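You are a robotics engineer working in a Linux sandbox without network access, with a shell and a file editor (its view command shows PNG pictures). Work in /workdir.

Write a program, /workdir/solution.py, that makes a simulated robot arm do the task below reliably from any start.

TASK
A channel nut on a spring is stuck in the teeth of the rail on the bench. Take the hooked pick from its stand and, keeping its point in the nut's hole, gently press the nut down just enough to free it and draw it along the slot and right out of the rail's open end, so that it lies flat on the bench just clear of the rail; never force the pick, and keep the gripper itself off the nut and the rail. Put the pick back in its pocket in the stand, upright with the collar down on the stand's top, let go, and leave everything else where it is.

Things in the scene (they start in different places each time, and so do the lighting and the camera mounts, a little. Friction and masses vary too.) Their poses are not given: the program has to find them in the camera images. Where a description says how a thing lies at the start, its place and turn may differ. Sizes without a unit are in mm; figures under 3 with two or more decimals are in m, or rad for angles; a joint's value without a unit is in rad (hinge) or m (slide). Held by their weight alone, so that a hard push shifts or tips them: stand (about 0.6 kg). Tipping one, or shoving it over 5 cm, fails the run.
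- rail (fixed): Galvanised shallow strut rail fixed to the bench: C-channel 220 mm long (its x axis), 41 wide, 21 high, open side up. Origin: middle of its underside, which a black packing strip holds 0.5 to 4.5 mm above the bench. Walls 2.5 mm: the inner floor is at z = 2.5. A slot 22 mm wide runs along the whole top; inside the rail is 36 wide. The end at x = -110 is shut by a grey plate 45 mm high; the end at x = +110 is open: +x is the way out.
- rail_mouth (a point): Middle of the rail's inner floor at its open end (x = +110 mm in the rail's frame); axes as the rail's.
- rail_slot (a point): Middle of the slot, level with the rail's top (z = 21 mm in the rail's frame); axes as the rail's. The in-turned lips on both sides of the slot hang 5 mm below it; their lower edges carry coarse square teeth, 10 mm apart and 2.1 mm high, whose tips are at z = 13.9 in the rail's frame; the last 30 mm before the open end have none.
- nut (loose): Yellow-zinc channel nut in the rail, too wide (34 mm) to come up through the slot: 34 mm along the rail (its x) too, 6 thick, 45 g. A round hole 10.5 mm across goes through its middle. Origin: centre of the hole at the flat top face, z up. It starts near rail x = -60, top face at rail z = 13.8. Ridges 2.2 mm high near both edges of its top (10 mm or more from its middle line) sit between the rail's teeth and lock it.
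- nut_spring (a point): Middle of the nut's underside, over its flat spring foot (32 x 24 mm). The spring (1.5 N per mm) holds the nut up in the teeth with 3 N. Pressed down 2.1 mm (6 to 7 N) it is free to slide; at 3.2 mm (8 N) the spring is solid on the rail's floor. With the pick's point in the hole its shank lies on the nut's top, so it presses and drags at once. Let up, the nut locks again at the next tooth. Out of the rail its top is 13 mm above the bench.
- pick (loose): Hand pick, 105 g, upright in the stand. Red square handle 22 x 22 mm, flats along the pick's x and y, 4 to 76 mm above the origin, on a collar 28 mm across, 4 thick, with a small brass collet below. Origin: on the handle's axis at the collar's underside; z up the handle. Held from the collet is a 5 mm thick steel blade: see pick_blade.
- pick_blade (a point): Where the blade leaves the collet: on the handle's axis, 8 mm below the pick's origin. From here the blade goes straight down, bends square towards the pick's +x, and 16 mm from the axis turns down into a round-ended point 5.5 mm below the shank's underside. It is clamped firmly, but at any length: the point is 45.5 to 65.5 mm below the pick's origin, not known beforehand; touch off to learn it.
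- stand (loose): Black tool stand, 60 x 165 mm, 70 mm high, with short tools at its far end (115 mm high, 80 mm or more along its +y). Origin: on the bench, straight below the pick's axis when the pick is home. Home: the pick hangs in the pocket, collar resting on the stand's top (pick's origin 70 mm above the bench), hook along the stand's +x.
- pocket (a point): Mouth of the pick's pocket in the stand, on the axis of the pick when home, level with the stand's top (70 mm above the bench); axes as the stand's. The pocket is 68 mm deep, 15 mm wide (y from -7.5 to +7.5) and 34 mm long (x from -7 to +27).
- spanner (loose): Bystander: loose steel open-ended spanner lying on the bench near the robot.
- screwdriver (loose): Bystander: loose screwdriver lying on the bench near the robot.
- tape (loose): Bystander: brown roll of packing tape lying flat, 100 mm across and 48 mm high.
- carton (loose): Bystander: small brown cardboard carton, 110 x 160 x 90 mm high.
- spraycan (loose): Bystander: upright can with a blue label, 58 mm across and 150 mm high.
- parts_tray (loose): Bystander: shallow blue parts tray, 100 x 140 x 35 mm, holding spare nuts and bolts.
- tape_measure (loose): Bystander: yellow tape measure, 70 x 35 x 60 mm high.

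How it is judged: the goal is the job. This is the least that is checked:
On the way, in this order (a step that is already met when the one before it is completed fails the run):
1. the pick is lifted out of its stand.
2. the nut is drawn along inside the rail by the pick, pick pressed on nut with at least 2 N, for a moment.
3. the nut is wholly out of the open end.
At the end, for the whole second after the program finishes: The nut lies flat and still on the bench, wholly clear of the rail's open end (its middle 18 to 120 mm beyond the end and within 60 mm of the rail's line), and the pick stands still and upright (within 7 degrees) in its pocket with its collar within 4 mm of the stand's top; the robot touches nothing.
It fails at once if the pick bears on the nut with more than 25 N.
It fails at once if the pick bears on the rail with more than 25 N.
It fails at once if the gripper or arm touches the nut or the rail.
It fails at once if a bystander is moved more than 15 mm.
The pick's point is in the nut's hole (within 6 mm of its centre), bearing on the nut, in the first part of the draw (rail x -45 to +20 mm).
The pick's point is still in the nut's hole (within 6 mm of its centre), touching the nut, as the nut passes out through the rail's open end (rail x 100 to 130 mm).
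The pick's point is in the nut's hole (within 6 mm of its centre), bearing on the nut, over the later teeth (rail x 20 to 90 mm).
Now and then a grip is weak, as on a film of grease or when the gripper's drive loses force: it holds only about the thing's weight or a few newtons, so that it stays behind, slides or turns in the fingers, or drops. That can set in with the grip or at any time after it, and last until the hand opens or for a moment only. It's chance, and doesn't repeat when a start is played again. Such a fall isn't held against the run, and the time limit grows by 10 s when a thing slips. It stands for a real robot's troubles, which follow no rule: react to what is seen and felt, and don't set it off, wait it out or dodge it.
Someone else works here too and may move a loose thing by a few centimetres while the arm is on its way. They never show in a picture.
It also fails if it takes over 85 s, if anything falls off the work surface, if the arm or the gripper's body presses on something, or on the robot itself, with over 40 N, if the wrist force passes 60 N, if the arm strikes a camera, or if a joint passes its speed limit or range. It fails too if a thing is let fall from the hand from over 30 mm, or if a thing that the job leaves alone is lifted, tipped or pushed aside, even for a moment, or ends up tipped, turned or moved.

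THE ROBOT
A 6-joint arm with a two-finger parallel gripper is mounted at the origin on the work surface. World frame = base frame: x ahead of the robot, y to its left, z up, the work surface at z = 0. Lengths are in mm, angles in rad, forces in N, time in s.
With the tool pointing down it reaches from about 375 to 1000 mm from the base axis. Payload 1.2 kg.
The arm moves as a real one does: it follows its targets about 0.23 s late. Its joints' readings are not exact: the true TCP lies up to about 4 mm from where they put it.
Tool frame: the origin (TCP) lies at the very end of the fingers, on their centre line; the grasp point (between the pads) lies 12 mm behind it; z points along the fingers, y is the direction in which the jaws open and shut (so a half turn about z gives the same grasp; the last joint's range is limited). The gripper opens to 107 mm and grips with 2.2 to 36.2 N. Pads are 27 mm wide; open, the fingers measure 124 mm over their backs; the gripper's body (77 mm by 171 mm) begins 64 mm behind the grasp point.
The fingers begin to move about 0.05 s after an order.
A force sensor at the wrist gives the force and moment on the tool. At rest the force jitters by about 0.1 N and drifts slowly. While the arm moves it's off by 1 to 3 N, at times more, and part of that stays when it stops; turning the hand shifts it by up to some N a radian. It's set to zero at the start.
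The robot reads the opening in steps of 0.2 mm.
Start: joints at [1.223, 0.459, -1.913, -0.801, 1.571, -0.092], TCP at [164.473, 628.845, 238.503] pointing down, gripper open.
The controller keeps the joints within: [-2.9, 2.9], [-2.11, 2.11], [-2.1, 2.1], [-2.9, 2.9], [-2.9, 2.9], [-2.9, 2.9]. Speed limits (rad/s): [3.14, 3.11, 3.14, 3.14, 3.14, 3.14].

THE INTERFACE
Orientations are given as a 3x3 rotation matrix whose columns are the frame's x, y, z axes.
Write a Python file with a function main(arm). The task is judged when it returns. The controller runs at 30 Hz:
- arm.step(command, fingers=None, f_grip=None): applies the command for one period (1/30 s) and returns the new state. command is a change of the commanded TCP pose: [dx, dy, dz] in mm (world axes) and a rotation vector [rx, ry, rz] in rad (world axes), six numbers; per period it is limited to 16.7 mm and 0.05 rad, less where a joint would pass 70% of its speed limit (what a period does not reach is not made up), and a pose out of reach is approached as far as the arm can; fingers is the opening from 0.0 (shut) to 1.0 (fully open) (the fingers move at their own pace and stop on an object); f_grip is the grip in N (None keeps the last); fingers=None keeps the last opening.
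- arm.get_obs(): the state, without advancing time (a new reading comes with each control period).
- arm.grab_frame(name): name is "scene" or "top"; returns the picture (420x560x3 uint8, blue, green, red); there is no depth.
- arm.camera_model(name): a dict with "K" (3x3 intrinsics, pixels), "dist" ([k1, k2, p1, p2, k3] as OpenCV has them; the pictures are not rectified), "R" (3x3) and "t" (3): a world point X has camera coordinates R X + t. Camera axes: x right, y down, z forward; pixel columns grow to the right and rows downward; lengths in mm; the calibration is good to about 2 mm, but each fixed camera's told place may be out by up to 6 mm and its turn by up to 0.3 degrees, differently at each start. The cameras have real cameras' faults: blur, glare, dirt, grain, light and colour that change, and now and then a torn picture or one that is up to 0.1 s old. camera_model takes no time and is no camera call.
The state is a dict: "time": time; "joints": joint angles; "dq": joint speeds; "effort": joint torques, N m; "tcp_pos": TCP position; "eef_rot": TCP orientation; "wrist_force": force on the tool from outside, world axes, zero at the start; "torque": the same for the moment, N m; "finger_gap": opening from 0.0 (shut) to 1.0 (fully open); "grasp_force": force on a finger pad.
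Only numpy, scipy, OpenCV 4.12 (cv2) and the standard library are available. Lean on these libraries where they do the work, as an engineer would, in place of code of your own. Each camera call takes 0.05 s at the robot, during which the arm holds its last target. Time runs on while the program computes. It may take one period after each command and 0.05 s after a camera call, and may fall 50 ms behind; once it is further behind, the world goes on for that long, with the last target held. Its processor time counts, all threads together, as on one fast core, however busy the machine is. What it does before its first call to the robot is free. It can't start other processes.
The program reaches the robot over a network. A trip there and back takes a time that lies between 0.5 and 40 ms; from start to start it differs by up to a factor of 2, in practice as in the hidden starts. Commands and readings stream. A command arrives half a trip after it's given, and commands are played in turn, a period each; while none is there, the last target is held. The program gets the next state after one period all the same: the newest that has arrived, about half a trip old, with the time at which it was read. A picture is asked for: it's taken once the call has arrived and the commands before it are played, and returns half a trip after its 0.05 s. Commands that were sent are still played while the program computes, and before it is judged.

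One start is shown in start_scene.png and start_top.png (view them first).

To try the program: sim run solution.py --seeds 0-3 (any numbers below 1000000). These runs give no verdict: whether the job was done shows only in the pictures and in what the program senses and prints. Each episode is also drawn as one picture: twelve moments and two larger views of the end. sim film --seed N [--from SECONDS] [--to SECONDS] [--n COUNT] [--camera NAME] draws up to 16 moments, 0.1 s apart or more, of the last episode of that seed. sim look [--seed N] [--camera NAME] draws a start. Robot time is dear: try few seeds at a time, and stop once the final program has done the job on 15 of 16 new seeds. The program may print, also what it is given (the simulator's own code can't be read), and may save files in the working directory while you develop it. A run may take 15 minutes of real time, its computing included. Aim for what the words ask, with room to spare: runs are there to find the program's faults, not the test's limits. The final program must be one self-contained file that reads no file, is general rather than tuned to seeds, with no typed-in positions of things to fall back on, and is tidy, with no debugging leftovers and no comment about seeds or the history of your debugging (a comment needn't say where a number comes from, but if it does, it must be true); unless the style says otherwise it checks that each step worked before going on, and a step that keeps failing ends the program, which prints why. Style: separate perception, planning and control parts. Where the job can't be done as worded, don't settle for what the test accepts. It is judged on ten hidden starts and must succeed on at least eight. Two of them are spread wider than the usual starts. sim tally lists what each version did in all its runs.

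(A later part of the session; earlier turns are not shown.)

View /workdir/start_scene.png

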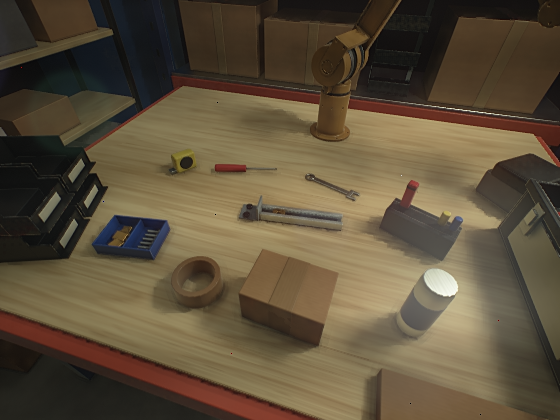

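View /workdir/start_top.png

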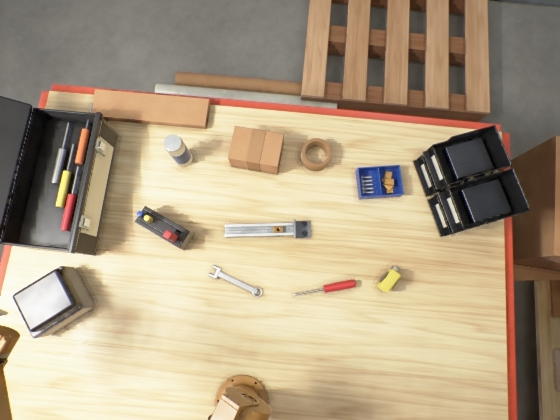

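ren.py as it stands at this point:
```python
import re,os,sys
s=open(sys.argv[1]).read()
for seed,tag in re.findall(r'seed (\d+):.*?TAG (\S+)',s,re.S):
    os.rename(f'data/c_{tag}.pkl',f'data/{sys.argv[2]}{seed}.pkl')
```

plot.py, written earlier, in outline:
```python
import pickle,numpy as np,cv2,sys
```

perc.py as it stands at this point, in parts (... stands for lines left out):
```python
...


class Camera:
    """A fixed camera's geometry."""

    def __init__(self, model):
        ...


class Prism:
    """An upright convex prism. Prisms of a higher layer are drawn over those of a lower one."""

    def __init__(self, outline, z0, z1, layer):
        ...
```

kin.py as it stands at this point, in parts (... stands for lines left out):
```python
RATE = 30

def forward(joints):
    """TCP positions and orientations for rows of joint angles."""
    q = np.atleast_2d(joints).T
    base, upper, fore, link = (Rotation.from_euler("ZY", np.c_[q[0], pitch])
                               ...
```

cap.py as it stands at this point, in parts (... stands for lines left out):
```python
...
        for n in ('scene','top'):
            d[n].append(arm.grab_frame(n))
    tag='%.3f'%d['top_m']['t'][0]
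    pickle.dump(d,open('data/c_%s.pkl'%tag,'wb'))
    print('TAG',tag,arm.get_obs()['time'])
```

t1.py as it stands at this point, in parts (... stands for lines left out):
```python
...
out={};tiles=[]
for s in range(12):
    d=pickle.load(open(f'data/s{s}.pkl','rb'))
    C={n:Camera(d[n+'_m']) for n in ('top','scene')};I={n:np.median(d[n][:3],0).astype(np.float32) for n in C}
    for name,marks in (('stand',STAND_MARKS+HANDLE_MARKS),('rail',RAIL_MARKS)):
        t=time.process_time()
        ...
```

```bash
cd /workdir; cat > solution.py <<'E'
"""Draws a spring nut out of a strut rail with a hooked pick, then puts the pick back.

Perception finds the things to a few millimetres, planning chooses the arm's postures and
paths, control moves and feels, and the job at the end joins them. Units: mm, rad, N, s.
"""
import itertools
import math
from collections import deque, namedtuple

import cv2
import numpy as np
from scipy.spatial.transform import Rotation

cv2.setNumThreads(1)

# The things, each in its own frame.
RAIL_END, RAIL_FLOOR, RAIL_TOP, SLOT_WIDTH = 110.0, 2.5, 21.0, 22.0
PACKING = 2.5                   # middle of the packing strip's range of heights
LAST_TOOTH = 80.0
NUT_HALF, NUT_TOP, HOLE_RADIUS = 17.0, 13.8, 5.25
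HANDLE_WIDTH, COLLAR_TOP, COLLET_LENGTH = 22.0, 4.0, 8.0
BLADE_RADIUS, HOOK_REACH, POINT_LENGTH = 2.5, 16.0, 5.5
SHORTEST_BLADE, LONGEST_BLADE = 45.5, 65.5
STAND_TOP = 70.0
STAND_LOW, STAND_HIGH = np.array([-20.0, -31.0]), np.array([40.0, 134.0])

RATE = 30
UP = np.array([0.0, 0.0, 1.0])


def rot_z(angle):
    c, s = math.cos(angle), math.sin(angle)
    return np.array([[c, -s, 0.0], [s, c, 0.0], [0.0, 0.0, 1.0]])


def to_world(pose, point):
    """A point of a thing whose pose on the bench is (x, y, yaw)."""
    return np.asarray(point, float) @ rot_z(pose[2]).T + [pose[0], pose[1], 0.0]


def to_local(pose, point):
    return (np.asarray(point, float) - [pose[0], pose[1], 0.0]) @ rot_z(pose[2])


class Failure(Exception):
    """The job cannot go on."""


class Setback(Exception):
    """A step went wrong and may be tried again."""


class PickLost(Exception):
    """The pick is no longer between the fingers."""


# ---------------------------------------------------------------------------------------------
# Perception
# ---------------------------------------------------------------------------------------------

class Camera:
    """A fixed camera's geometry."""

    def __init__(self, model):
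        self.K, self.dist, self.R, self.t = (np.array(model[k], float) for k in ("K", "dist", "R", "t"))
        self.centre = -self.R.T @ self.t

    def project(self, points):
        q = np.asarray(points, float) @ self.R.T + self.t
        x, y = q[..., 0] / q[..., 2], q[..., 1] / q[..., 2]
        k1, k2, p1, p2, k3 = self.dist
        r2 = np.minimum(x * x + y * y, 2.0)
        radial = 1 + r2 * (k1 + r2 * (k2 + r2 * k3))
        u = x * radial + 2 * p1 * x * y + p2 * (r2 + 2 * x * x)
        v = y * radial + 2 * p2 * x * y + p1 * (r2 + 2 * y * y)
        return np.stack([self.K[0, 0] * u + self.K[0, 2], self.K[1, 1] * v + self.K[1, 2]], -1)

    def sample(self, picture, points):
        """The picture's values at a two-dimensional grid of world points."""
        return cv2.remap(picture, self.project(points).astype(np.float32), None, cv2.INTER_LINEAR,
                         borderMode=cv2.BORDER_REPLICATE)


# Coarse models: points (x, y, z, colour) on and around each thing.
WOOD, BLACK, RED, YELLOW, BLUE = (120, 165, 195), (50, 50, 55), (55, 55, 190), (70, 180, 200), (170, 90, 60)
ZINC, SHADE, BRASS = (165, 170, 175), (105, 108, 112), (50, 125, 170)
OPPONENT_COLOURS = np.array([[0.15, 0.15, 0.15], [0.0, -1.0, 1.0], [-1.0, 0.5, 0.5]], np.float32)
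STAND_MARKS = ([(x, y, 70, BLACK) for x in (-10, 30) for y in (-22, 22, 45, 68, 120)] + [(0, 50, 70, BLACK)]
               + [(x, y, 0, WOOD) for x in (-100, 70) for y in (-20, 30, 80, 120)]
               + [(x, -55, 0, WOOD) for x in (-20, 20)]
               + [(10, y, z, colour) for y, colour in ((94, YELLOW), (120, BLUE)) for z in (95, 106, 106)])
HANDLE_MARKS = [(0, 0, z, RED) for z in (95, 106, 140, 140)]
RAIL_MARKS = ([(x, y, 20, ZINC) for x in (-90, -30, 15, 60, 100) for y in (-15, 15)]
              + [(x, 0, 20, SHADE) for x in (-95, -20, 20, 60, 100)]
              + [(x, y, 5, SHADE) for x in (-128, -145) for y in (-18, 0, 18)]
              + [(x, y, 20, WOOD) for x in (-80, -20, 40, 100) for y in (-42, 42)]
              + [(x, y, 5, WOOD) for x in (-178, 128) for y in (-10, 10)]
              + [(x, 0, 20, BRASS) for x in (-70, -50)])


def correlate(camera, picture, marks, xs, ys, yaws):
    """Colour correlation of the marks with a picture, for each yaw and each place of a square grid."""
    cell = xs[1] - xs[0]
    points = np.array([m[:3] for m in marks], float)
    wanted = np.array([m[3] for m in marks], np.float32) @ OPPONENT_COLOURS.T
    wanted -= wanted.mean(0)
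    wanted /= np.linalg.norm(wanted)
    pad = int(np.hypot(points[:, 0], points[:, 1]).max() / cell) + 2
    gx, gy = np.meshgrid(xs[0] + cell * np.arange(-pad, len(xs) + pad),
                         ys[0] + cell * np.arange(-pad, len(ys) + pad), indexing="ij")
    features = cv2.transform(cv2.GaussianBlur(picture, (0, 0), 0.9), OPPONENT_COLOURS)
    levels = {z: camera.sample(features, np.dstack([gx, gy, np.full_like(gx, z)])) for z in set(points[:, 2])}
    terms = {}
    for mark, colour in zip(marks, wanted):
        if mark[2:] not in terms:
            level = levels[mark[2]]
            terms[mark[2:]] = np.dstack([level, (level ** 2).sum(2), level @ colour])
    scores = []
    for yaw in yaws:
        total = np.zeros((len(xs), len(ys), 5), np.float32)
        for mark, (i, j, _) in zip(marks, np.rint(points @ rot_z(yaw).T / cell).astype(int) + pad):
            total += terms[mark[2:]][i:i + len(xs), j:j + len(ys)]
        spread = total[..., 3] - (total[..., 0] ** 2 + total[..., 1] ** 2 + total[..., 2] ** 2) / len(marks)
        scores.append(total[..., 4] / np.sqrt(np.maximum(spread, 0) + 25 * len(marks)))
    return np.array(scores)


def best_match(views, marks, xs, ys, yaws):
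    """The grid's pose at which the marks suit the (camera, picture) views best, and its score."""
    scores = sum(correlate(*view, marks, xs, ys, yaws) for view in views) / len(views)
    k, i, j = np.unravel_index(scores.argmax(), scores.shape)
    return np.array([xs[i], ys[j], yaws[k]]), scores[k, i, j]


def grid_around(pose, reach, cell, degrees, degree_step):
    offsets = np.arange(-reach, reach + cell / 2, cell)
    return pose[0] + offsets, pose[1] + offsets, pose[2] + np.radians(np.arange(-degrees, degrees + 0.1, degree_step))


class Prism:
    """An upright convex prism. Prisms of a higher layer are drawn over those of a lower one."""

    def __init__(self, outline, z0, z1, layer):
        outline = np.asarray(outline, float)
        n = len(outline)
        self.layer = layer
        self.low, self.high = outline.min(0), outline.max(0)
        self.corners = np.vstack([np.c_[outline, np.full(n, z0)], np.c_[outline, np.full(n, z1)]])
        self.faces = [[i, (i + 1) % n, (i + 1) % n + n, i + n] for i in range(n)] + [list(range(n, 2 * n))]
        edges = np.roll(outline, -1, 0) - outline
        self.normals = np.vstack([np.c_[edges[:, 1], -edges[:, 0], np.zeros(n)], UP])


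def box(x0, x1, y0, y1, z0, z1, layer):
    return Prism([(x0, y0), (x1, y0), (x1, y1), (x0, y1)], z0, z1, layer)


def post(x, y, radius, z0, z1, layer):
    angles = (np.arange(8) + 0.5) * math.pi / 4
    return Prism(np.c_[x + 1.04 * radius * np.cos(angles), y + 1.04 * radius * np.sin(angles)], z0, z1, layer)


# Fine models. Sizes that the description leaves out were measured in pictures.
STAND_PRISMS = [box(STAND_LOW[0], STAND_HIGH[0], STAND_LOW[1], STAND_HIGH[1], 0, 70, 0),
                box(-7, 27, -7.5, 7.5, 70, 70, 1), post(10, 94.5, 8.3, 72, 109, 3), post(10, 120.5, 8.3, 72, 109, 3)]
RAIL_PRISMS = [box(-110, 110, -18, 18, 0, 2.5, 0), box(-166, -114, -29.5, 29.5, -2.5, 2.5, 0),
               box(-110, 110, 18, 20.5, 0, 14, 1), box(-110, 110, -20.5, -18, 0, 14, 1),
               box(-110, 110, 11, 20.5, 14, 21, 3), box(-110, 110, -20.5, -11, 14, 21, 3),
               box(-114, -110, -27, 27, 0, 14, 1), box(-114, -110, -27, 27, 14, 45, 3),
               post(-143, 16, 9.7, 2.5, 12, 1), post(-143, -16, 9.7, 2.5, 12, 1)]
Shape = namedtuple("Shape", "prisms pose height")


def empty_stand_shape(params):
    """Parameters: the stand's pose."""
    return Shape(STAND_PRISMS, params, 0.0)


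def full_stand_shape(params):
    """Parameters: the stand's pose, then the pick's x and y in the stand."""
    x, y = params[3:]
    handle = [box(x - 9.8, x + 9.8, y - 9.8, y + 9.8, z0, z1, 3 + i)
              for i, (z0, z1) in enumerate([(74, 131), (131, 137), (137, 145)])]
    return Shape(STAND_PRISMS + [post(x, y, 14, 70, 74, 2)] + handle, params[:3], 0.0)


def rail_shape(params):
    """Parameters: the rail's pose, then the nut's x in the rail."""
    x = params[3]
    nut = [box(x - NUT_HALF, x + NUT_HALF, -NUT_HALF, NUT_HALF, 7.8, NUT_TOP, 1),
           post(x, 0, HOLE_RADIUS, NUT_TOP, NUT_TOP, 2)]
    return Shape(RAIL_PRISMS + nut, params[:3], PACKING)


class Comparison:
    """Compares drawings of a shape with a patch of one picture; the faces' colours are fitted."""
    OVERSAMPLING = 4

    def __init__(self, camera, picture, shape):
        self.camera = camera
        prisms = shape.prisms
        eye = to_local(shape.pose, camera.centre)
        order = sorted(range(len(prisms)), key=lambda i: (
            prisms[i].layer, -np.linalg.norm(np.clip(eye[:2], prisms[i].low, prisms[i].high) - eye[:2])))
        first = np.cumsum([0] + [len(p.corners) for p in prisms])
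        self.faces = [first[i] + np.array(face) for i in order
                      for face, normal in zip(prisms[i].faces, prisms[i].normals)
                      if normal @ (eye - prisms[i].corners[face[0]]) > 0]
        pixels, size = self.pixels(shape), np.array(picture.shape[1::-1])
        self.low = np.clip(pixels.min(0) - 7, 0, size - 8).astype(int)
        high = np.clip(pixels.max(0) + 8, self.low + 8, size).astype(int)
        self.size = tuple(high - self.low)
        self.seen = self.detail(picture[self.low[1]:high[1], self.low[0]:high[0]], 0.5).reshape(-1, 3)
        self.weight = np.ones(len(self.seen), np.float32)
        self.colours = self.cover = self.unmix = None

    @staticmethod
    def detail(image, blur):
        image = cv2.GaussianBlur(image, (5, 5), blur)
        return image - cv2.GaussianBlur(image, (11, 11), 2.2)

    def pixels(self, shape):
        corners = np.vstack([p.corners for p in shape.prisms])
        return self.camera.project(to_world(shape.pose, corners) + shape.height * UP)

    def labels(self, shape):
        canvas = np.zeros((self.size[1] * self.OVERSAMPLING, self.size[0] * self.OVERSAMPLING), np.uint8)
        corners = np.rint(((self.pixels(shape) - self.low + 0.5) * self.OVERSAMPLING - 0.5) * 16).astype(np.int32)
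        for label, face in enumerate(self.faces, 1):
            cv2.fillConvexPoly(canvas, corners[face], label, cv2.LINE_8, 4)
        return canvas

    def shrink(self, fine):
        return self.detail(cv2.resize(fine, self.size, interpolation=cv2.INTER_AREA).astype(np.float32), 0.8)

    def fit_colours(self, shape):
        """Fits the faces' colours, discounts pixels that disagree, and returns the share of detail explained."""
        labels = self.labels(shape)
        cover = np.stack([self.shrink(cv2.compare(labels, k + 1, cv2.CMP_EQ)).ravel()
                          for k in range(len(self.faces))], 1) / 255
        near = np.abs(cover).sum(1) >= min(0.08, np.abs(cover).max())
        self.cover = cover * self.weight[:, None]
        ridge = 0.02 * np.eye(len(self.faces), dtype=np.float32)
        self.unmix = np.linalg.inv(self.cover.T @ self.cover + ridge) @ self.cover.T
        colours = self.unmix @ (self.seen * self.weight[:, None])
        error = ((self.seen - cover @ colours) ** 2).sum(1)
        self.weight = 1 / np.sqrt(1 + error / (8 * np.median(error[near]) + 8))
        self.colours = np.vstack([np.zeros(3), colours]).astype(np.float32)
        return 1 - (error[near].sum() + 1) / ((self.seen[near] ** 2).sum() + 1)

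    def residual(self, shape):
        """The difference between drawing and picture that no change of colours can remove."""
        drawn = self.shrink(np.take(self.colours, self.labels(shape), 0)).reshape(-1, 3)
        difference = (drawn - self.seen) * self.weight[:, None]
        return (difference - self.cover @ (self.unmix @ difference)).ravel()


def fit_shape(view, shape_of, start):
    """Gauss-Newton fit of a shape's parameters to a view; returns them and the share of detail explained."""
    params = np.array(start, float)
    steps = np.ones(len(params))
    steps[2] = 0.01
    comparison = Comparison(*view, shape_of(params))
    quality = comparison.fit_colours(shape_of(params))
    for _ in range(9):
        quality = comparison.fit_colours(shape_of(params))
        jacobian = np.stack([comparison.residual(shape_of(params + d)) - comparison.residual(shape_of(params - d))
                             for d in np.diag(steps)], 1) / 2
        move = -np.linalg.solve(jacobian.T @ jacobian + np.eye(len(steps)),
                                jacobian.T @ comparison.residual(shape_of(params)))
        params += np.clip(1.3 * move, -2, 2) * steps
        if np.abs(move).max() < 0.08:
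            break
    return params, quality


def nut_in_slot(view, rail):
    """Rail x of the yellowest nut-sized stretch of the slot that has grey on both sides, and its contrast."""
    camera, picture = view
    along = np.arange(-108.0, RAIL_END)
    x, y = np.meshgrid(along, np.arange(-8.0, 9.0, 2.0))
    colour = camera.sample(picture, to_world(rail, np.dstack([x, y, np.full_like(x, PACKING + NUT_TOP)]))).mean(0)
    yellow = (colour[:, 2] - colour[:, 0]) / (colour.sum(1) + 30)
    windows = np.lib.stride_tricks.sliding_window_view(yellow, 55)
    contrast = windows[:, 10:45].mean(1) - np.maximum(windows[:, :10].mean(1), windows[:, 45:].mean(1))
    return along[27 + contrast.argmax()], contrast.max()


def redness(picture):
    blue, green, red = cv2.split(picture)
    return (red - green - 1.5 * np.abs(green - blue)) / (red + 30)


class Vision:
    """What the cameras tell about the things. Poses are (x, y, yaw) on the bench.

    The survey averages both cameras. Later the arm hides things from above, so changes are
    followed in the scene camera alone, relative to what it saw in the survey.
    """
    LEAST_QUALITY = 0.25
    RED = 0.22

    def __init__(self, arm):
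        self.arm = arm
        self.cameras = {name: Camera(arm.camera_model(name)) for name in ("top", "scene")}
        self.stand = self.rail = self.nut_x = None
        self.stand_bias = self.rail_bias = self.pick_bias = self.red_background = None

    def view(self, name):
        """The median of three pictures, which removes torn ones."""
        a, b, c = (self.arm.grab_frame(name) for _ in range(3))
        return self.cameras[name], np.maximum(np.minimum(a, b), np.minimum(np.maximum(a, b), c)).astype(np.float32)

    def find(self, name, views, marks, shape_of, extras):
        """Searches the bench for a thing; returns its averaged parameters and each camera's own."""
        rough, score = best_match(views, marks, np.arange(300.0, 860, 6), np.arange(-450.0, 520, 6),
                                  np.radians(np.arange(-180.0, 180, 6)))
        fits = []
        for view in views:
            pose, _ = best_match([view], marks, *grid_around(rough, 12, 1.5, 6, 1))
            fits.append(fit_shape(view, shape_of, np.r_[pose, extras(view, pose)]))
        params, quality = (np.array(column) for column in zip(*fits))
        good = quality > self.LEAST_QUALITY
        if score < 0.45 or not good.any():
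            raise Setback(f"the {name} was not found in the pictures")
        mean = np.average(params, 0, good * quality ** 4 * [4, 1])
        mean[:2] = params[good, :2].mean(0)
        return mean, params

    def survey(self):
        views = [self.view("top"), self.view("scene")]
        rail, (_, seen) = self.find("rail", views, RAIL_MARKS, rail_shape, lambda *args: nut_in_slot(*args)[0])
        self.rail, self.nut_x, self.rail_bias = rail[:3], rail[3], seen[:3] - rail[:3]
        stand, (_, seen) = self.find("stand", views, STAND_MARKS + HANDLE_MARKS, full_stand_shape, lambda *_: (0, 0))
        self.stand, self.stand_bias, self.pick_bias = stand[:3], seen[:3] - stand[:3], seen[3:]
        camera, picture = views[1]
        red = (redness(picture) > 0.7 * self.RED).astype(np.uint8)
        ends = np.rint(camera.project(to_world(seen, [(0, 0, 74), (0, 0, 146)]))).astype(int).tolist()
        cv2.line(red, ends[0], ends[1], 0, 22)
        self.red_background = cv2.dilate(red, np.ones((3, 3), np.uint8)) > 0

    def track_stand(self, with_pick=False):
        """Updates the stand's pose if it has moved. With the pick, returns how far from home it seems, or None."""
        view = self.view("scene")
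        marks = STAND_MARKS + (HANDLE_MARKS if with_pick else [])
        shape_of, extras = (full_stand_shape, self.pick_bias) if with_pick else (empty_stand_shape, [])
        before = self.stand + self.stand_bias
        params, quality = fit_shape(view, shape_of, np.r_[before, extras])
        rough, _ = best_match([view], marks, *grid_around(before, 75, 3, 30, 3))
        if np.abs((rough - params[:3]) / [7, 7, 0.12]).max() > 1:
            other, other_quality = fit_shape(view, shape_of, np.r_[rough, extras])
            if other_quality > quality:
                params, quality = fit_shape(view, shape_of, other)
        if quality > 0.6 * self.LEAST_QUALITY and np.abs((params[:3] - before) / [2.5, 1.5, 0.035]).max() > 1:
            self.stand = params[:3] - self.stand_bias
        if not with_pick:
            return None
        axis = to_world(params, [[(*params[3:], z) for z in range(85, 125, 5)]])
        present = np.median(redness(view[0].sample(view[1], axis))) > 0.5 * self.RED
        return params[3:] - self.pick_bias if present else None

    def track_nut(self):
        """Updates the nut's rail x if it plainly shows elsewhere in the slot; tells whether it shows there."""
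        x, contrast = nut_in_slot(self.view("scene"), self.rail + self.rail_bias)
        if contrast > 0.06 and abs(x - self.nut_x) > 7:
            self.nut_x = x
        return contrast > 0.06

    def grip_height(self, tcp):
        """How far the pick's origin hangs below the fingertips, from the red that shows beneath them."""
        camera, picture = self.view("scene")
        across = np.cross(camera.centre - tcp, UP)
        depth, side = np.meshgrid(np.arange(0.0, 95), np.arange(-20.0, 21), indexing="ij")
        centre = tcp + np.r_[self.stand_bias[:2] + self.rail_bias[:2], 0] / 2
        points = centre - depth[..., None] * UP + side[..., None] * across / np.linalg.norm(across)
        red = camera.sample(np.where(self.red_background, np.float32(0), redness(picture)), points) > self.RED
        rows = np.flatnonzero(red.sum(1) >= 10)
        if not len(rows):
            return None
        sight = camera.centre - centre
        near_edge = HANDLE_WIDTH / 2 * sight[2] / np.hypot(sight[0], sight[1])
        return max(rows[-1] - near_edge, 0) + COLLAR_TOP


# ---------------------------------------------------------------------------------------------
# Planning
# ---------------------------------------------------------------------------------------------

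# Link lengths, fitted to the arm's joint and TCP readings.
SHOULDER, SIDESTEP, UPPER_ARM, FOREARM, WRIST_LINK, HAND = 263.58, 59.96, 518.4, 379.15, 153.79, 217.79
FLANGE_TO_TOOL = np.array([[0.0, 0.0, 1.0], [0.0, -1.0, 0.0], [1.0, 0.0, 0.0]])
JOINT_RANGE = np.array([2.9, 2.11, 2.1, 2.9, 2.9, 2.9]) - 0.035
# Wrist postures. With the tool down, the wrist link points away from the base (which reaches from
# about 630 mm outwards) or back towards it (which reaches up to about 700 mm).
OUTWARD, INWARD = 1, -1

# The hand's two orientations in the pick's frame. Both close along the hook, so that the drag
# bears on a pad and cannot swivel the handle between the pads.
GRIPS = [np.array([[0.0, s, 0.0], [s, 0.0, 0.0], [0.0, 0.0, -1.0]]) for s in (1, -1)]
GRIP_HEIGHT = 20.0              # fingertips above the pick's origin
HOVER = 180.0                   # TCP height at which the longest blade clears the stand's top
HEEL_TO_HOLE = NUT_HALF + BLADE_RADIUS + HOOK_REACH   # point to hole when the hook's heel touches the nut
LANDING_GAP = 13.0              # between heel and nut at the touch-off
HOLE_PLAY = HOLE_RADIUS - BLADE_RADIUS

Posture = namedtuple("Posture", "wrist turn")         # turn: the pick's orientation


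def forward(joints):
    """TCP positions and orientations for rows of joint angles."""
    q = np.atleast_2d(joints).T
    base, upper, fore, link = (Rotation.from_euler("ZY", np.c_[q[0], pitch])
                               for pitch in (0 * q[0], q[1], q[1] - q[2], q[1] - q[2] + q[3]))
    hand = link * Rotation.from_euler("ZX", np.c_[q[4] - math.pi / 2, q[5]])
    position = (base.apply([0, SIDESTEP, SHOULDER]) + upper.apply(UPPER_ARM * UP) + fore.apply(FOREARM * UP)
                + link.apply(WRIST_LINK * UP) + hand.apply([HAND, 0, 0]))
    return position, hand.as_matrix() @ FLANGE_TO_TOOL


def inverse(position, turn, wrist):
    """Joint angles for a TCP pose in one wrist posture, or None if it is out of reach."""
    x, y, z = position - HAND * turn[:, 2]
    radius = max(math.hypot(x, y), SIDESTEP)
    q1 = math.atan2(y, x) - math.asin(SIDESTEP / radius)
    axis = rot_z(-q1) @ turn[:, 2]
    q5 = wrist * math.acos(np.clip(-axis[1], -1, 1))
    pitch = math.atan2(-wrist * axis[2], wrist * axis[0]) % (2 * math.pi)
    out = math.sqrt(radius ** 2 - SIDESTEP ** 2) - WRIST_LINK * math.sin(pitch)
    up = z - SHOULDER - WRIST_LINK * math.cos(pitch)
    cosine = (out ** 2 + up ** 2 - UPPER_ARM ** 2 - FOREARM ** 2) / (2 * UPPER_ARM * FOREARM)
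    if abs(cosine) > 0.95:
        return None
    bend = math.acos(cosine)
    q2 = math.atan2(out, up) - math.atan2(FOREARM * math.sin(bend), UPPER_ARM + FOREARM * cosine)
    roll = Rotation.from_euler("ZYZ", [q1, pitch, q5 - math.pi / 2]).as_matrix().T @ turn @ FLANGE_TO_TOOL.T
    joints = np.array([q1, q2, -bend, pitch - q2 - bend, q5, math.atan2(roll[2, 1], roll[1, 1])])
    return joints if (np.abs(joints) < JOINT_RANGE).all() else None


def hover_over(point, turn, wrist, height=HOVER):
    """The reachable place at a height that is nearest to straight above a point."""
    radial = np.array([point[0], point[1], 0.0])
    for pull in range(0, 160, 5):
        place = radial * (1 - pull / np.linalg.norm(radial)) + height * UP
        if inverse(place, turn, wrist) is not None:
            return place
    raise Failure("no place above the work is within reach")


def pace(seconds, ramp):
    """Path fractions, one a period, for equal stretches that take the given seconds at full speed."""
    clock = np.r_[0, np.cumsum(seconds)]
    window = np.hanning(int(ramp * RATE) + 2)[1:-1]
    progress = np.cumsum(np.convolve(np.ones(int(clock[-1] * RATE) + 1), window))
    return np.interp(progress / progress[-1] * clock[-1], clock, np.linspace(0, 1, len(clock)))


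def plan_travel(start, goal):
    """TCP poses, one a period, of an arch between two sets of joint angles; it turns the wrist over if need be."""
    if start[4] * goal[4] < 0:
        # The four joints that are parallel at the wrist's singularity are at rest as it is crossed.
        summit, steady = inverse(np.array([640.0, 0, 340]), GRIPS[0], OUTWARD), [0, 4]
        summit[3] += math.pi / 2
        summit[5] = (start[5] + goal[5]) / 2
    else:
        radius = 625 if start[4] > 0 else min(np.linalg.norm(forward((start + goal) / 2)[0][0, :2]), 580)
        summit, steady = inverse(np.array([radius, 0, 250.0]), GRIPS[0], np.sign(start[4])), [0, 4, 5]

    def path(fractions):
        s = fractions[:, None]
        joints = summit + (np.where(s < 0.5, start, goal) - summit) * (2 * s - 1) ** 2
        joints[:, steady] = (start + s * (goal - start))[:, steady]
        return joints

    samples = path(np.linspace(0, 1, 101))
    positions, turns = forward(samples)
    angles = Rotation.from_matrix(turns[1:] @ turns[:-1].transpose(0, 2, 1)).magnitude()
    seconds = np.max([np.linalg.norm(np.diff(positions, axis=0), axis=1) / 420, angles / 1.42,
                      np.abs(np.diff(samples, axis=0)).max(1) / 1.8], 0)
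    return zip(*forward(path(pace(seconds, 0.5))))


def reachable_postures(grip, options):
    """(cost, posture) for each wrist posture and each option (cost, pick's turn, TCP places) within reach."""
    return [(cost, Posture(wrist, turn)) for cost, turn, places in options for wrist in (OUTWARD, INWARD)
            if all(inverse(place, turn @ grip, wrist) is not None for place in places)]


def stand_postures(stand, grip):
    """Postures for the pocket. The hook has room to twist in it where the last joint needs that."""
    places = to_world(stand, [(x, 0, z) for x in (-8, 8) for z in (STAND_TOP, HOVER)])
    return reachable_postures(grip, [(30 * abs(twist), rot_z(stand[2] + twist), places)
                                     for twist in (0, 0.1, -0.1, 0.2, -0.2)])


def tcp_for_point(point, turn, hang):
    """Where the TCP is when the pick's point, which hangs so far below it, is at a place."""
    return point + turn @ [-HOOK_REACH, 0, hang]


def rail_postures(rail, nut_x, grip):
    """Postures for the draw, point first. A slight roll about the round shank gains reach where needed."""
    options = []
    for roll in (0, 0.04, -0.04, 0.08, -0.08):
        turn = Rotation.from_euler("ZX", [rail[2], roll]).as_matrix()
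        places = [tcp_for_point(to_world(rail, (x, y, z)), turn, GRIP_HEIGHT + blade)
                  for x in (nut_x - 5, 40, RAIL_END + 35) for y in (-8, 8)
                  for z, blade in ((0, SHORTEST_BLADE), (25, LONGEST_BLADE))]
        options.append((60 * abs(roll), turn, places))
    return reachable_postures(grip, options)


def choose_postures(stand, rail, nut_x, wrist):
    """The grip and the postures at stand and rail that need the fewest turns of the wrist."""
    plans = [(cost_a + cost_b + (a.wrist != wrist) + 2 * (a.wrist != b.wrist), grip, a, b) for grip in GRIPS
             for (cost_a, a), (cost_b, b) in itertools.product(stand_postures(stand, grip),
                                                               rail_postures(rail, nut_x, grip))]
    if not plans:
        raise Failure("the stand or the rail is out of reach")
    return min(plans, key=lambda plan: plan[0])[1:]


def choose_return_posture(stand, grip, wrist):
    options = stand_postures(stand, grip)
    if not options:
        raise Failure("the stand is out of reach")
    return min(options, key=lambda option: option[0] + 10 * (option[1].wrist != wrist))[1]


def nut_goal(rail, stand):
    """Rail x at which to leave the nut: well clear of the rail, and short of the stand."""
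    for beyond in range(32, 23, -1):
        edge = to_local(stand, to_world(rail, [(RAIL_END + beyond + NUT_HALF, y, 0) for y in (-17, 0, 17)]))[:, :2]
        if np.linalg.norm(edge - np.clip(edge, STAND_LOW, STAND_HIGH), axis=1).min() > 5:
            break
    return RAIL_END + beyond


# ---------------------------------------------------------------------------------------------
# Control
# ---------------------------------------------------------------------------------------------

class Robot:
    """Keeps the commanded pose and offers free, guarded and yielding moves."""
    FULL_OPENING = 107.0
    FULL_GRIP = 36.0
    LEVER = 0.25                # m from the wrist sensor to the pick's point

    def __init__(self, arm):
        self.arm = arm
        self.state = arm.get_obs()
        self.target = self.position
        jaws = self.state["eef_rot"][:, 1]
        self.turn = rot_z(math.atan2(jaws[1], jaws[0])) @ GRIPS[0]
        self.loads = deque([np.zeros(3)], maxlen=6)
        self.zero = np.zeros(3)
        self.holding = False

    @property
    def position(self):
        return np.array(self.state["tcp_pos"], float)

    @property
    def wrist(self):
        return OUTWARD if self.state["joints"][4] > 0 else INWARD

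    @property
    def gap(self):
        return self.state["finger_gap"] * self.FULL_OPENING

    @property
    def force(self):
        """Force on the tool since the last tare. Its level part comes from the moment, which is less noisy."""
        return self.loads[-1] - self.zero

    @property
    def steady_force(self):
        return np.mean(self.loads, 0) - self.zero

    def step(self, target=None, turn=None, gap=None):
        target = self.target if target is None else np.array(target, float)
        turn = self.turn if turn is None else turn
        self.state = self.arm.step(np.r_[target - self.target, Rotation.from_matrix(turn @ self.turn.T).as_rotvec()],
                                   fingers=None if gap is None else gap / self.FULL_OPENING, f_grip=self.FULL_GRIP)
        self.target, self.turn = target, turn
        moment = self.state["torque"]
        self.loads.append(np.array([-moment[1] / self.LEVER, moment[0] / self.LEVER, self.state["wrist_force"][2]]))
        if self.holding and self.gap < HANDLE_WIDTH / 2:
            self.holding = False
            raise PickLost("the pick slipped out of the fingers")

    def wait(self, seconds, gap=None):
        for _ in range(round(seconds * RATE)):
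            self.step(gap=gap)

    def tare(self, seconds=0.35):
        self.wait(seconds)
        self.zero = np.mean(self.loads, 0)

    def synchronise(self):
        """Takes the resting arm's pose as the commanded one, since unreached commands are not made up."""
        self.step()
        self.target, self.turn = self.position, np.array(self.state["eef_rot"], float)

    def move(self, goal, turn=None, speed=150.0, limit=None):
        """Moves in a straight line. With a force limit, backs off and returns False on meeting it."""
        start, start_turn = self.target, self.turn
        swing = Rotation.from_matrix((start_turn if turn is None else turn) @ start_turn.T).as_rotvec()
        length = np.linalg.norm(goal - start)
        for s in pace([max(length / speed, np.linalg.norm(swing), 1e-3)], 0.35 if length > 40 else 0.2):
            self.step(start + s * (goal - start), Rotation.from_rotvec(s * swing).as_matrix() @ start_turn)
            if limit is not None and np.linalg.norm(self.force) > limit:
                self.recoil((start - goal) / length, 8.0)
                return False
        return True

    def recoil(self, direction, distance):
        """Takes back the lead that the target has on the lagging arm, and a distance more."""
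        retreat = distance + max((self.position - self.target) @ direction, 0)
        count = math.ceil(retreat / 12)
        for _ in range(count):
            self.step(self.target + direction * retreat / count)

    def travel(self, goal, turn, wrist):
        """Goes from one hovering pose to another."""
        if wrist == self.wrist and np.linalg.norm(goal - self.target) < 100 and np.trace(turn @ self.turn.T) > 2.5:
            self.move(goal, turn)
            self.wait(0.3)
            return
        start, end = inverse(self.target, self.turn, self.wrist), inverse(goal, turn, wrist)
        for pose in plan_travel(np.array(self.state["joints"]) if start is None else start, end):
            self.step(*pose)
        self.wait(0.4)
        if np.abs(self.state["joints"] - end).max() > 0.15:
            raise Failure("the arm did not reach the planned posture")

    def give_way(self, deadband=0.35):
        """One period's level shift that yields to a sideways force."""
        level = self.force * [1, 1, 0]
        return np.clip(0.12 * (level - np.clip(level, -deadband, deadband)), -0.15, 0.15)

    def probe(self, direction, distance, speed, threshold, yielding=False):
        """Advances until a force resists, then backs off. Returns the TCP at the touch, or None."""
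        count = max(math.ceil(distance / speed * RATE), 1)
        for i in range(count + 8):
            advance = direction * distance / count * (i < count)
            self.step(self.target + advance + (self.give_way() if yielding else 0))
            if -self.force @ direction > threshold:
                touch = self.position
                self.recoil(-direction, 1.5)
                return touch
        return None

    def lower(self, height, speed=8.0):
        """Feels its way down to a TCP height. Returns the TCP at a touch, or None."""
        return self.probe(-UP, max(self.target[2] - height, 0), speed, 1.6, yielding=True)

    def move_to_height(self, height, **options):
        return self.move(np.r_[self.target[:2], height], **options)

    def close_centred(self, width):
        """Closes slowly on a standing thing, shifting towards it if one finger touches early."""
        jaws = self.turn[:, 1]
        self.tare(0.2)
        for gap in np.arange(width + 26, width - 3, -0.8):
            self.step(gap=gap)
            push = self.force @ jaws
            if abs(push) > 0.2 and self.gap < width + 25:
                touch_gap = self.gap
                self.step(gap=touch_gap)
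                self.move(self.target + np.sign(push) * jaws * max(touch_gap - width, 0) / 2)
                self.wait(0.25)
                break
        self.wait(0.35, gap=0)


# ---------------------------------------------------------------------------------------------
# The job
# ---------------------------------------------------------------------------------------------

class Job:
    OPENING = 60.0
    PRESS = 7.2                 # frees the nut without making its spring solid
    EXIT_PRESS = 4.5
    DRAG_LIMIT = 9.0

    def __init__(self, arm):
        self.robot, self.vision = Robot(arm), Vision(arm)
        self.grip = self.at_stand = self.at_rail = None
        self.home = None        # the TCP in the stand's frame when the pick was gripped
        self.blade = None       # the pick's point below its origin, once touched off
        self.slot_y = 0.0       # where the slot was felt, across the rail as seen
        self.nut_out = False

    def say(self, text):
        print(f"{self.robot.state['time']:5.1f} s: {text}")

    def retry(self, step, *args, tries=3):
        for _ in range(tries):
            try:
                return step(*args)
            except Setback as setback:
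                self.say(setback)
        raise Failure(f"the step '{step.__name__}' keeps failing")

    def go_above(self, point, posture, height=HOVER):
        turn = posture.turn @ self.grip
        self.robot.travel(hover_over(point, turn, posture.wrist, height), turn, posture.wrist)

    def rise(self, height=HOVER):
        robot = self.robot
        robot.move(hover_over(robot.target, robot.turn, robot.wrist, height))

    def slid_down(self):
        """How far the pick has visibly slid down in the fingers; 0 within the camera's error."""
        height = self.vision.grip_height(self.robot.position)
        return height - GRIP_HEIGHT if height is not None and height > GRIP_HEIGHT + 12 else 0.0

    def grip_pick(self):
        robot, vision = self.robot, self.vision
        robot.step(gap=self.OPENING)
        for _ in range(3):
            stand = vision.stand
            self.grip, self.at_stand, self.at_rail = choose_postures(stand, vision.rail, vision.nut_x, robot.wrist)
            self.go_above(stand, self.at_stand)
            offset = vision.track_stand(with_pick=True)
            if np.abs((vision.stand - stand) / [5, 5, 0.05]).max() < 1:
                break
            self.say("the stand has moved")
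        if offset is None:
            raise Setback("the pick is not in its stand")
        stand = vision.stand
        robot.synchronise()
        robot.move(to_world(stand, (0, offset[1], HOVER - 15)), self.at_stand.turn @ self.grip)
        robot.tare(0.1)
        if not robot.move_to_height(STAND_TOP + GRIP_HEIGHT, speed=70, limit=7):
            self.rise()
            raise Setback("the fingers met something on the way down to the pick")
        robot.wait(0.2)
        vision.track_stand()
        if np.linalg.norm((vision.stand - stand)[:2]) > 7:
            self.rise()
            raise Setback("the stand moved under the hand")
        vision.stand = stand
        robot.close_centred(HANDLE_WIDTH)
        if abs(robot.gap - HANDLE_WIDTH) > 2 or robot.state["grasp_force"] < robot.FULL_GRIP / 2:
            self.release()
            raise Setback("the grip on the handle is poor")
        self.home = to_local(stand, robot.position)
        robot.holding = True

    def release(self):
        robot = self.robot
        robot.holding = False
        robot.wait(0.2, gap=HANDLE_WIDTH + 6)
        robot.wait(0.25, gap=self.OPENING)
        self.rise()

    def lift_pick(self):
        self.robot.move_to_height(HOVER, speed=100)
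        self.robot.wait(0.3)
        if self.slid_down():
            raise Setback("the pick slid in the fingers as it was lifted")
        self.say("pick lifted")

    def touch_off(self):
        """Feels for the rail's floor and both lips ahead of the nut. Returns the TCP on the floor, mid-slot."""
        robot, vision = self.robot, self.vision
        across = rot_z(vision.rail[2])[:, 1]
        hang = GRIP_HEIGHT + (self.blade or LONGEST_BLADE)

        def landing(y):
            point = to_world(vision.rail, (vision.nut_x + HEEL_TO_HOLE + LANDING_GAP, y, PACKING + RAIL_TOP + 3))
            return tcp_for_point(point, self.at_rail.turn, hang)

        self.go_above(landing(self.slot_y), self.at_rail)
        vision.track_nut()
        if self.slid_down():
            raise Setback("the pick slid in the fingers on the way to the rail")
        robot.synchronise()
        play = SLOT_WIDTH - 2 * BLADE_RADIUS
        for shift in (0, 10, -10):
            robot.move(landing(self.slot_y + shift), self.at_rail.turn @ self.grip)
            robot.tare(0.45)
            floor = robot.lower(GRIP_HEIGHT + (self.blade or SHORTEST_BLADE) - 3, speed=9)
            if floor is None:
                raise Setback("the point did not meet the rail's floor")
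            robot.tare()
            left = robot.probe(across, play + 2, 8, 0.5)
            right = None if left is None else robot.probe(-across, play + 2, 9, 0.5)
            if right is not None:
                if abs((left - right) @ across - play) > 2.5:
                    raise Setback("the slot feels the wrong width")
                middle = np.r_[(left + right)[:2] / 2, floor[2]]
                self.slot_y = (middle - landing(0)) @ across
                return middle
            self.say("the point came down beside the slot")
            robot.move_to_height(landing(0)[2])
        raise Setback("the slot was not found by touch")

    def enter_hole(self, middle):
        """Feels the nut's edge with the hook's heel, then sets the point in the hole. Returns the TCP there."""
        robot = self.robot
        along = rot_z(self.vision.rail[2])[:, 0]
        robot.move(middle + 1.5 * UP)
        robot.tare()
        heel = robot.probe(-along, LANDING_GAP + 15, 8, 0.5)
        if heel is None:
            raise Setback("the nut's edge was not felt")
        on_top = middle[2] + NUT_TOP - RAIL_FLOOR
        robot.move_to_height(on_top + 3.5)
        robot.wait(0.1)
        robot.move(np.r_[(heel - HEEL_TO_HOLE * along)[:2], on_top + 2.5], speed=100)
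        robot.tare(0.45)
        seat = robot.lower(on_top - POINT_LENGTH - 2, speed=7)
        if seat is None or seat[2] > on_top - POINT_LENGTH + 2:
            raise Setback("the point did not seat in the nut's hole")
        self.blade = middle[2] - PACKING - RAIL_FLOOR - GRIP_HEIGHT
        self.say(f"point in the hole, blade about {self.blade:.0f} mm long")
        return seat

    def draw_nut(self, seat):
        """Presses the nut free of the teeth and draws it out of the rail, following it down onto the bench."""
        robot, vision = self.robot, self.vision
        axes = rot_z(vision.rail[2])
        goal = nut_goal(vision.rail, vision.stand)
        start_x = vision.nut_x - HOLE_PLAY
        press, speed, snags, pressed = self.PRESS, 0.0, 0, 0
        robot.move(seat - 2.5 * UP, speed=10)
        robot.wait(0.2)
        for _ in range(25 * RATE):
            drawn, _, height = (robot.position - seat) @ axes
            vision.nut_x = max(vision.nut_x, start_x + drawn)
            if start_x + (robot.target - seat) @ axes[:, 0] >= goal:
                break
            pull, side, load = robot.force @ axes
            in_teeth = vision.nut_x < LAST_TOOTH + NUT_HALF + 2
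            if height < (-6 if in_teeth else -11):
                raise Setback("the pick gives way under the pressure")
            if -pull > self.DRAG_LIMIT:
                snags += 1
                self.say(f"the nut caught at rail x {vision.nut_x:.0f}")
                robot.recoil(-axes[:, 0], 2.0)
                if snags > 5:
                    raise Setback("the nut keeps catching")
                robot.wait(0.3)
                press, speed, pressed = min(press + 0.7, self.PRESS + 3), 0.0, 0
                continue
            excess = load - (press if in_teeth else self.EXIT_PRESS)
            pressed += excess > -0.4
            if pressed >= 3:
                speed += np.clip((22 if vision.nut_x < RAIL_END - 6 else 10) - speed, -1, 1)
            sideways = 0.02 * (side - np.clip(side, -0.4, 0.4))
            upwards = np.clip((0.02 if in_teeth else 0.05) * excess, -0.25, 0.25)
            robot.step(robot.target + axes @ [speed / RATE, sideways, upwards])
        else:
            raise Setback("the draw makes no headway")
        robot.wait(0.3)
        if robot.steady_force[2] < 1.5:
            raise Setback("the nut is no longer under the pick")
        robot.move(robot.target - 2 * axes[:, 0] + 1.5 * UP)
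        robot.move(robot.target + 10 * UP, speed=30)
        self.rise()
        if vision.track_nut():
            raise Setback("the nut still shows in the rail")
        self.nut_out = True
        self.say(f"nut drawn to {goal - RAIL_END:.0f} mm beyond the rail's end")

    def centre_in_pocket(self):
        """Touches both long walls of the pocket with the blade and stops midway."""
        robot = self.robot
        across = rot_z(self.vision.stand[2])[:, 1]
        touches = [robot.probe(sign * across, 13, 6, 0.3) for sign in (1, -1)]
        if touches[0] is not None and touches[1] is not None:
            robot.move(np.r_[(touches[0] + touches[1])[:2] / 2, robot.target[2]])

    def return_pick(self, slipped):
        """Lowers the pick into its pocket by feel and lets go. After a slip it trusts the grip's pose less."""
        robot, vision = self.robot, self.vision
        slide = self.slid_down()
        slipped = slipped or slide > 0
        if slide:
            self.rise(HOVER + slide)
        for _ in range(3):
            stand = vision.stand
            self.at_stand = choose_return_posture(stand, self.grip, self.at_stand.wrist)
            self.go_above(to_world(stand, self.home), self.at_stand, HOVER + slide)
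            vision.track_stand()
            if np.abs((vision.stand - stand) / [5, 5, 0.05]).max() < 1:
                break
            self.say("the stand has moved")
        slide = self.slid_down()
        slipped = slipped or slide > 0
        robot.synchronise()
        seat = self.home[2] + slide
        doubt = 12 if slipped else 4
        entry = seat + (self.blade or LONGEST_BLADE) + doubt + 1
        inside = seat + (self.blade or SHORTEST_BLADE) - doubt - 1
        for shift in (0, 7, -7, 14, -14, 21, -21):
            robot.move(to_world(vision.stand, (self.home[0] + 1.5, self.home[1] + shift, entry)),
                       self.at_stand.turn @ self.grip)
            robot.tare(0.4)
            touch = robot.lower(inside, speed=9)
            if touch is None:
                break
            self.say("the point met the stand's top")
            entry, inside = touch[2] + 2.5, touch[2] - 8
        else:
            raise Failure("the pocket was not found")
        touch = robot.lower(seat + COLLET_LENGTH + doubt, speed=30)
        for attempt in range(3):
            if slipped or attempt:
                self.centre_in_pocket()
            touch = robot.lower(self.home[2] - GRIP_HEIGHT + COLLAR_TOP - 1, speed=9)
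            if touch is None or touch[2] < seat + (doubt if slipped or attempt else 3):
                break
        else:
            raise Failure("the pick does not go down into its pocket")
        if touch is not None:
            robot.move_to_height(touch[2])
            robot.wait(0.15)
        self.release()

    def check_pick_home(self):
        self.robot.wait(0.2)
        offset = self.vision.track_stand(with_pick=True)
        return offset is not None and np.abs(offset - [1.5, 0]).max() < 6

    def run(self):
        self.retry(self.vision.survey)
        for _ in range(4):
            try:
                self.retry(self.grip_pick)
                slipped = self.nut_out
                try:
                    self.lift_pick()
                    if not self.nut_out:
                        self.draw_nut(self.enter_hole(self.touch_off()))
                except Setback as setback:
                    self.say(f"{setback}; taking a fresh grip at the stand")
                    slipped = True
                    if self.robot.target[2] < HOVER - 40:
                        self.robot.move(self.robot.target + 25 * UP, speed=40)
                    self.rise()
                    self.robot.wait(0.3)
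                self.return_pick(slipped)
            except PickLost as loss:
                self.say(loss)
                self.release()
            if self.nut_out and self.check_pick_home():
                self.say("done: the nut is out and the pick is home")
                return
        raise Failure("the job was not done in four grips")


def main(arm):
    job = Job(arm)
    try:
        job.run()
    except Failure as failure:
        job.say(f"stopped: {failure}")
E
cat > devtail.py <<'E'


_main = main
def main(arm):
    import pickle, sys, traceback
    LOG, PIC = [], []
    np.set_printoptions(precision=2, suppress=True, linewidth=200)
    def tag():
        f = sys._getframe()
        while f and not isinstance(f.f_locals.get('self'), Job): f = f.f_back
        return f.f_code.co_name if f else ''
    class A:
        def __getattr__(s, k): return getattr(arm, k)
    st = Robot.step
    def step(s, *a, **k):
        try: st(s, *a, **k)
        finally: LOG.append(dict(s.state, cmd=s.target.copy(), tag=tag(), f=s.force))
    Robot.step = step
    vw = Vision.view; V = []
    def view(s, n):
        V[:] = [s]; r = vw(s, n); PIC.append((arm.get_obs(), tag(), n, r[1].astype(np.uint8))); return r
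    Vision.view = view
    TR = []
    def trace(c, n):
        f = getattr(c, n) if c else globals()[n]
        def g(*a, **k):
            r = f(*a, **k); TR.append('%.1f %s %s %s' % (LOG[-1]['time'] if LOG else 0, tag(), n, r)); return r
        setattr(c, n, g) if c else globals().__setitem__(n, g)
    trace(None, 'fit_shape'); trace(None, 'nut_in_slot'); trace(Vision, 'grip_height'); trace(Robot, 'probe')
    try: _main(arm)
    except Exception: print(traceback.format_exc())
    finally:
        t = '%.3f' % arm.camera_model('top')['t'][0]
        pickle.dump(dict(log=LOG, pic=PIC, tr=TR, rail=V[0].rail, stand=V[0].stand, m={n: arm.camera_model(n) for n in ('top', 'scene')}), open('data/c_%s.pkl' % t, 'wb'))
        print('TAG', t)
E
cat > go.sh <<'E'
cat solution.py devtail.py $2 > dev.py; sim run dev.py --seeds $1 | tee last.log | grep -v TAG; cat last.log >> all.log; python3 ren.py last.log r
E
cat > show.py <<'E'
from plot import *
d=pickle.load(open(f'data/r{sys.argv[1]}.pkl','rb'));a=[float(x) for x in sys.argv[2:4]] or [5,200]
plot(d['log'],*a,d['rail'][2]);print('\n'.join(d['tr']).replace('np.float32','').replace('np.float64','').replace('array',''))
E
bash go.sh 1; python3 show.py 1
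```

View /workdir/p.png

```text
seed 1: stopped at 95.01 s: out of time (95.01 s, 1.89 s of it while the program computed)
  peaks (forces smoothed over 0.04 s; joint_speed as a share of its limit): {'wrist_N': 8.67, 'joint_speed': 0.57}
  printed:
     11.3 s: pick lifted
     23.1 s: the point came down beside the slot
     33.1 s: the point came down beside the slot
     39.9 s: the point came down beside the slot
     40.2 s: the slot was not found by touch; taking a fresh grip at the stand
     66.9 s: pick lifted
     85.7 s: point in the hole, blade about 47 mm long
seed 1 drawn, picture: /workdir/pics/film_15_1.png
1 run
Traceback (most recent call last):
  File "/workdir/show.py", line 2, in <module>
    d=pickle.load(open(f'data/r{sys.argv[1]}.pkl','rb'));a=[float(x) for x in sys.argv[2:4]] or [5,200]
                  ~~~~^^^^^^^^^^^^^^^^^^^^^^^^^^^^^^^^^
FileNotFoundError: [Errno 2] No such file or directory: 'data/r1.pkl'
```

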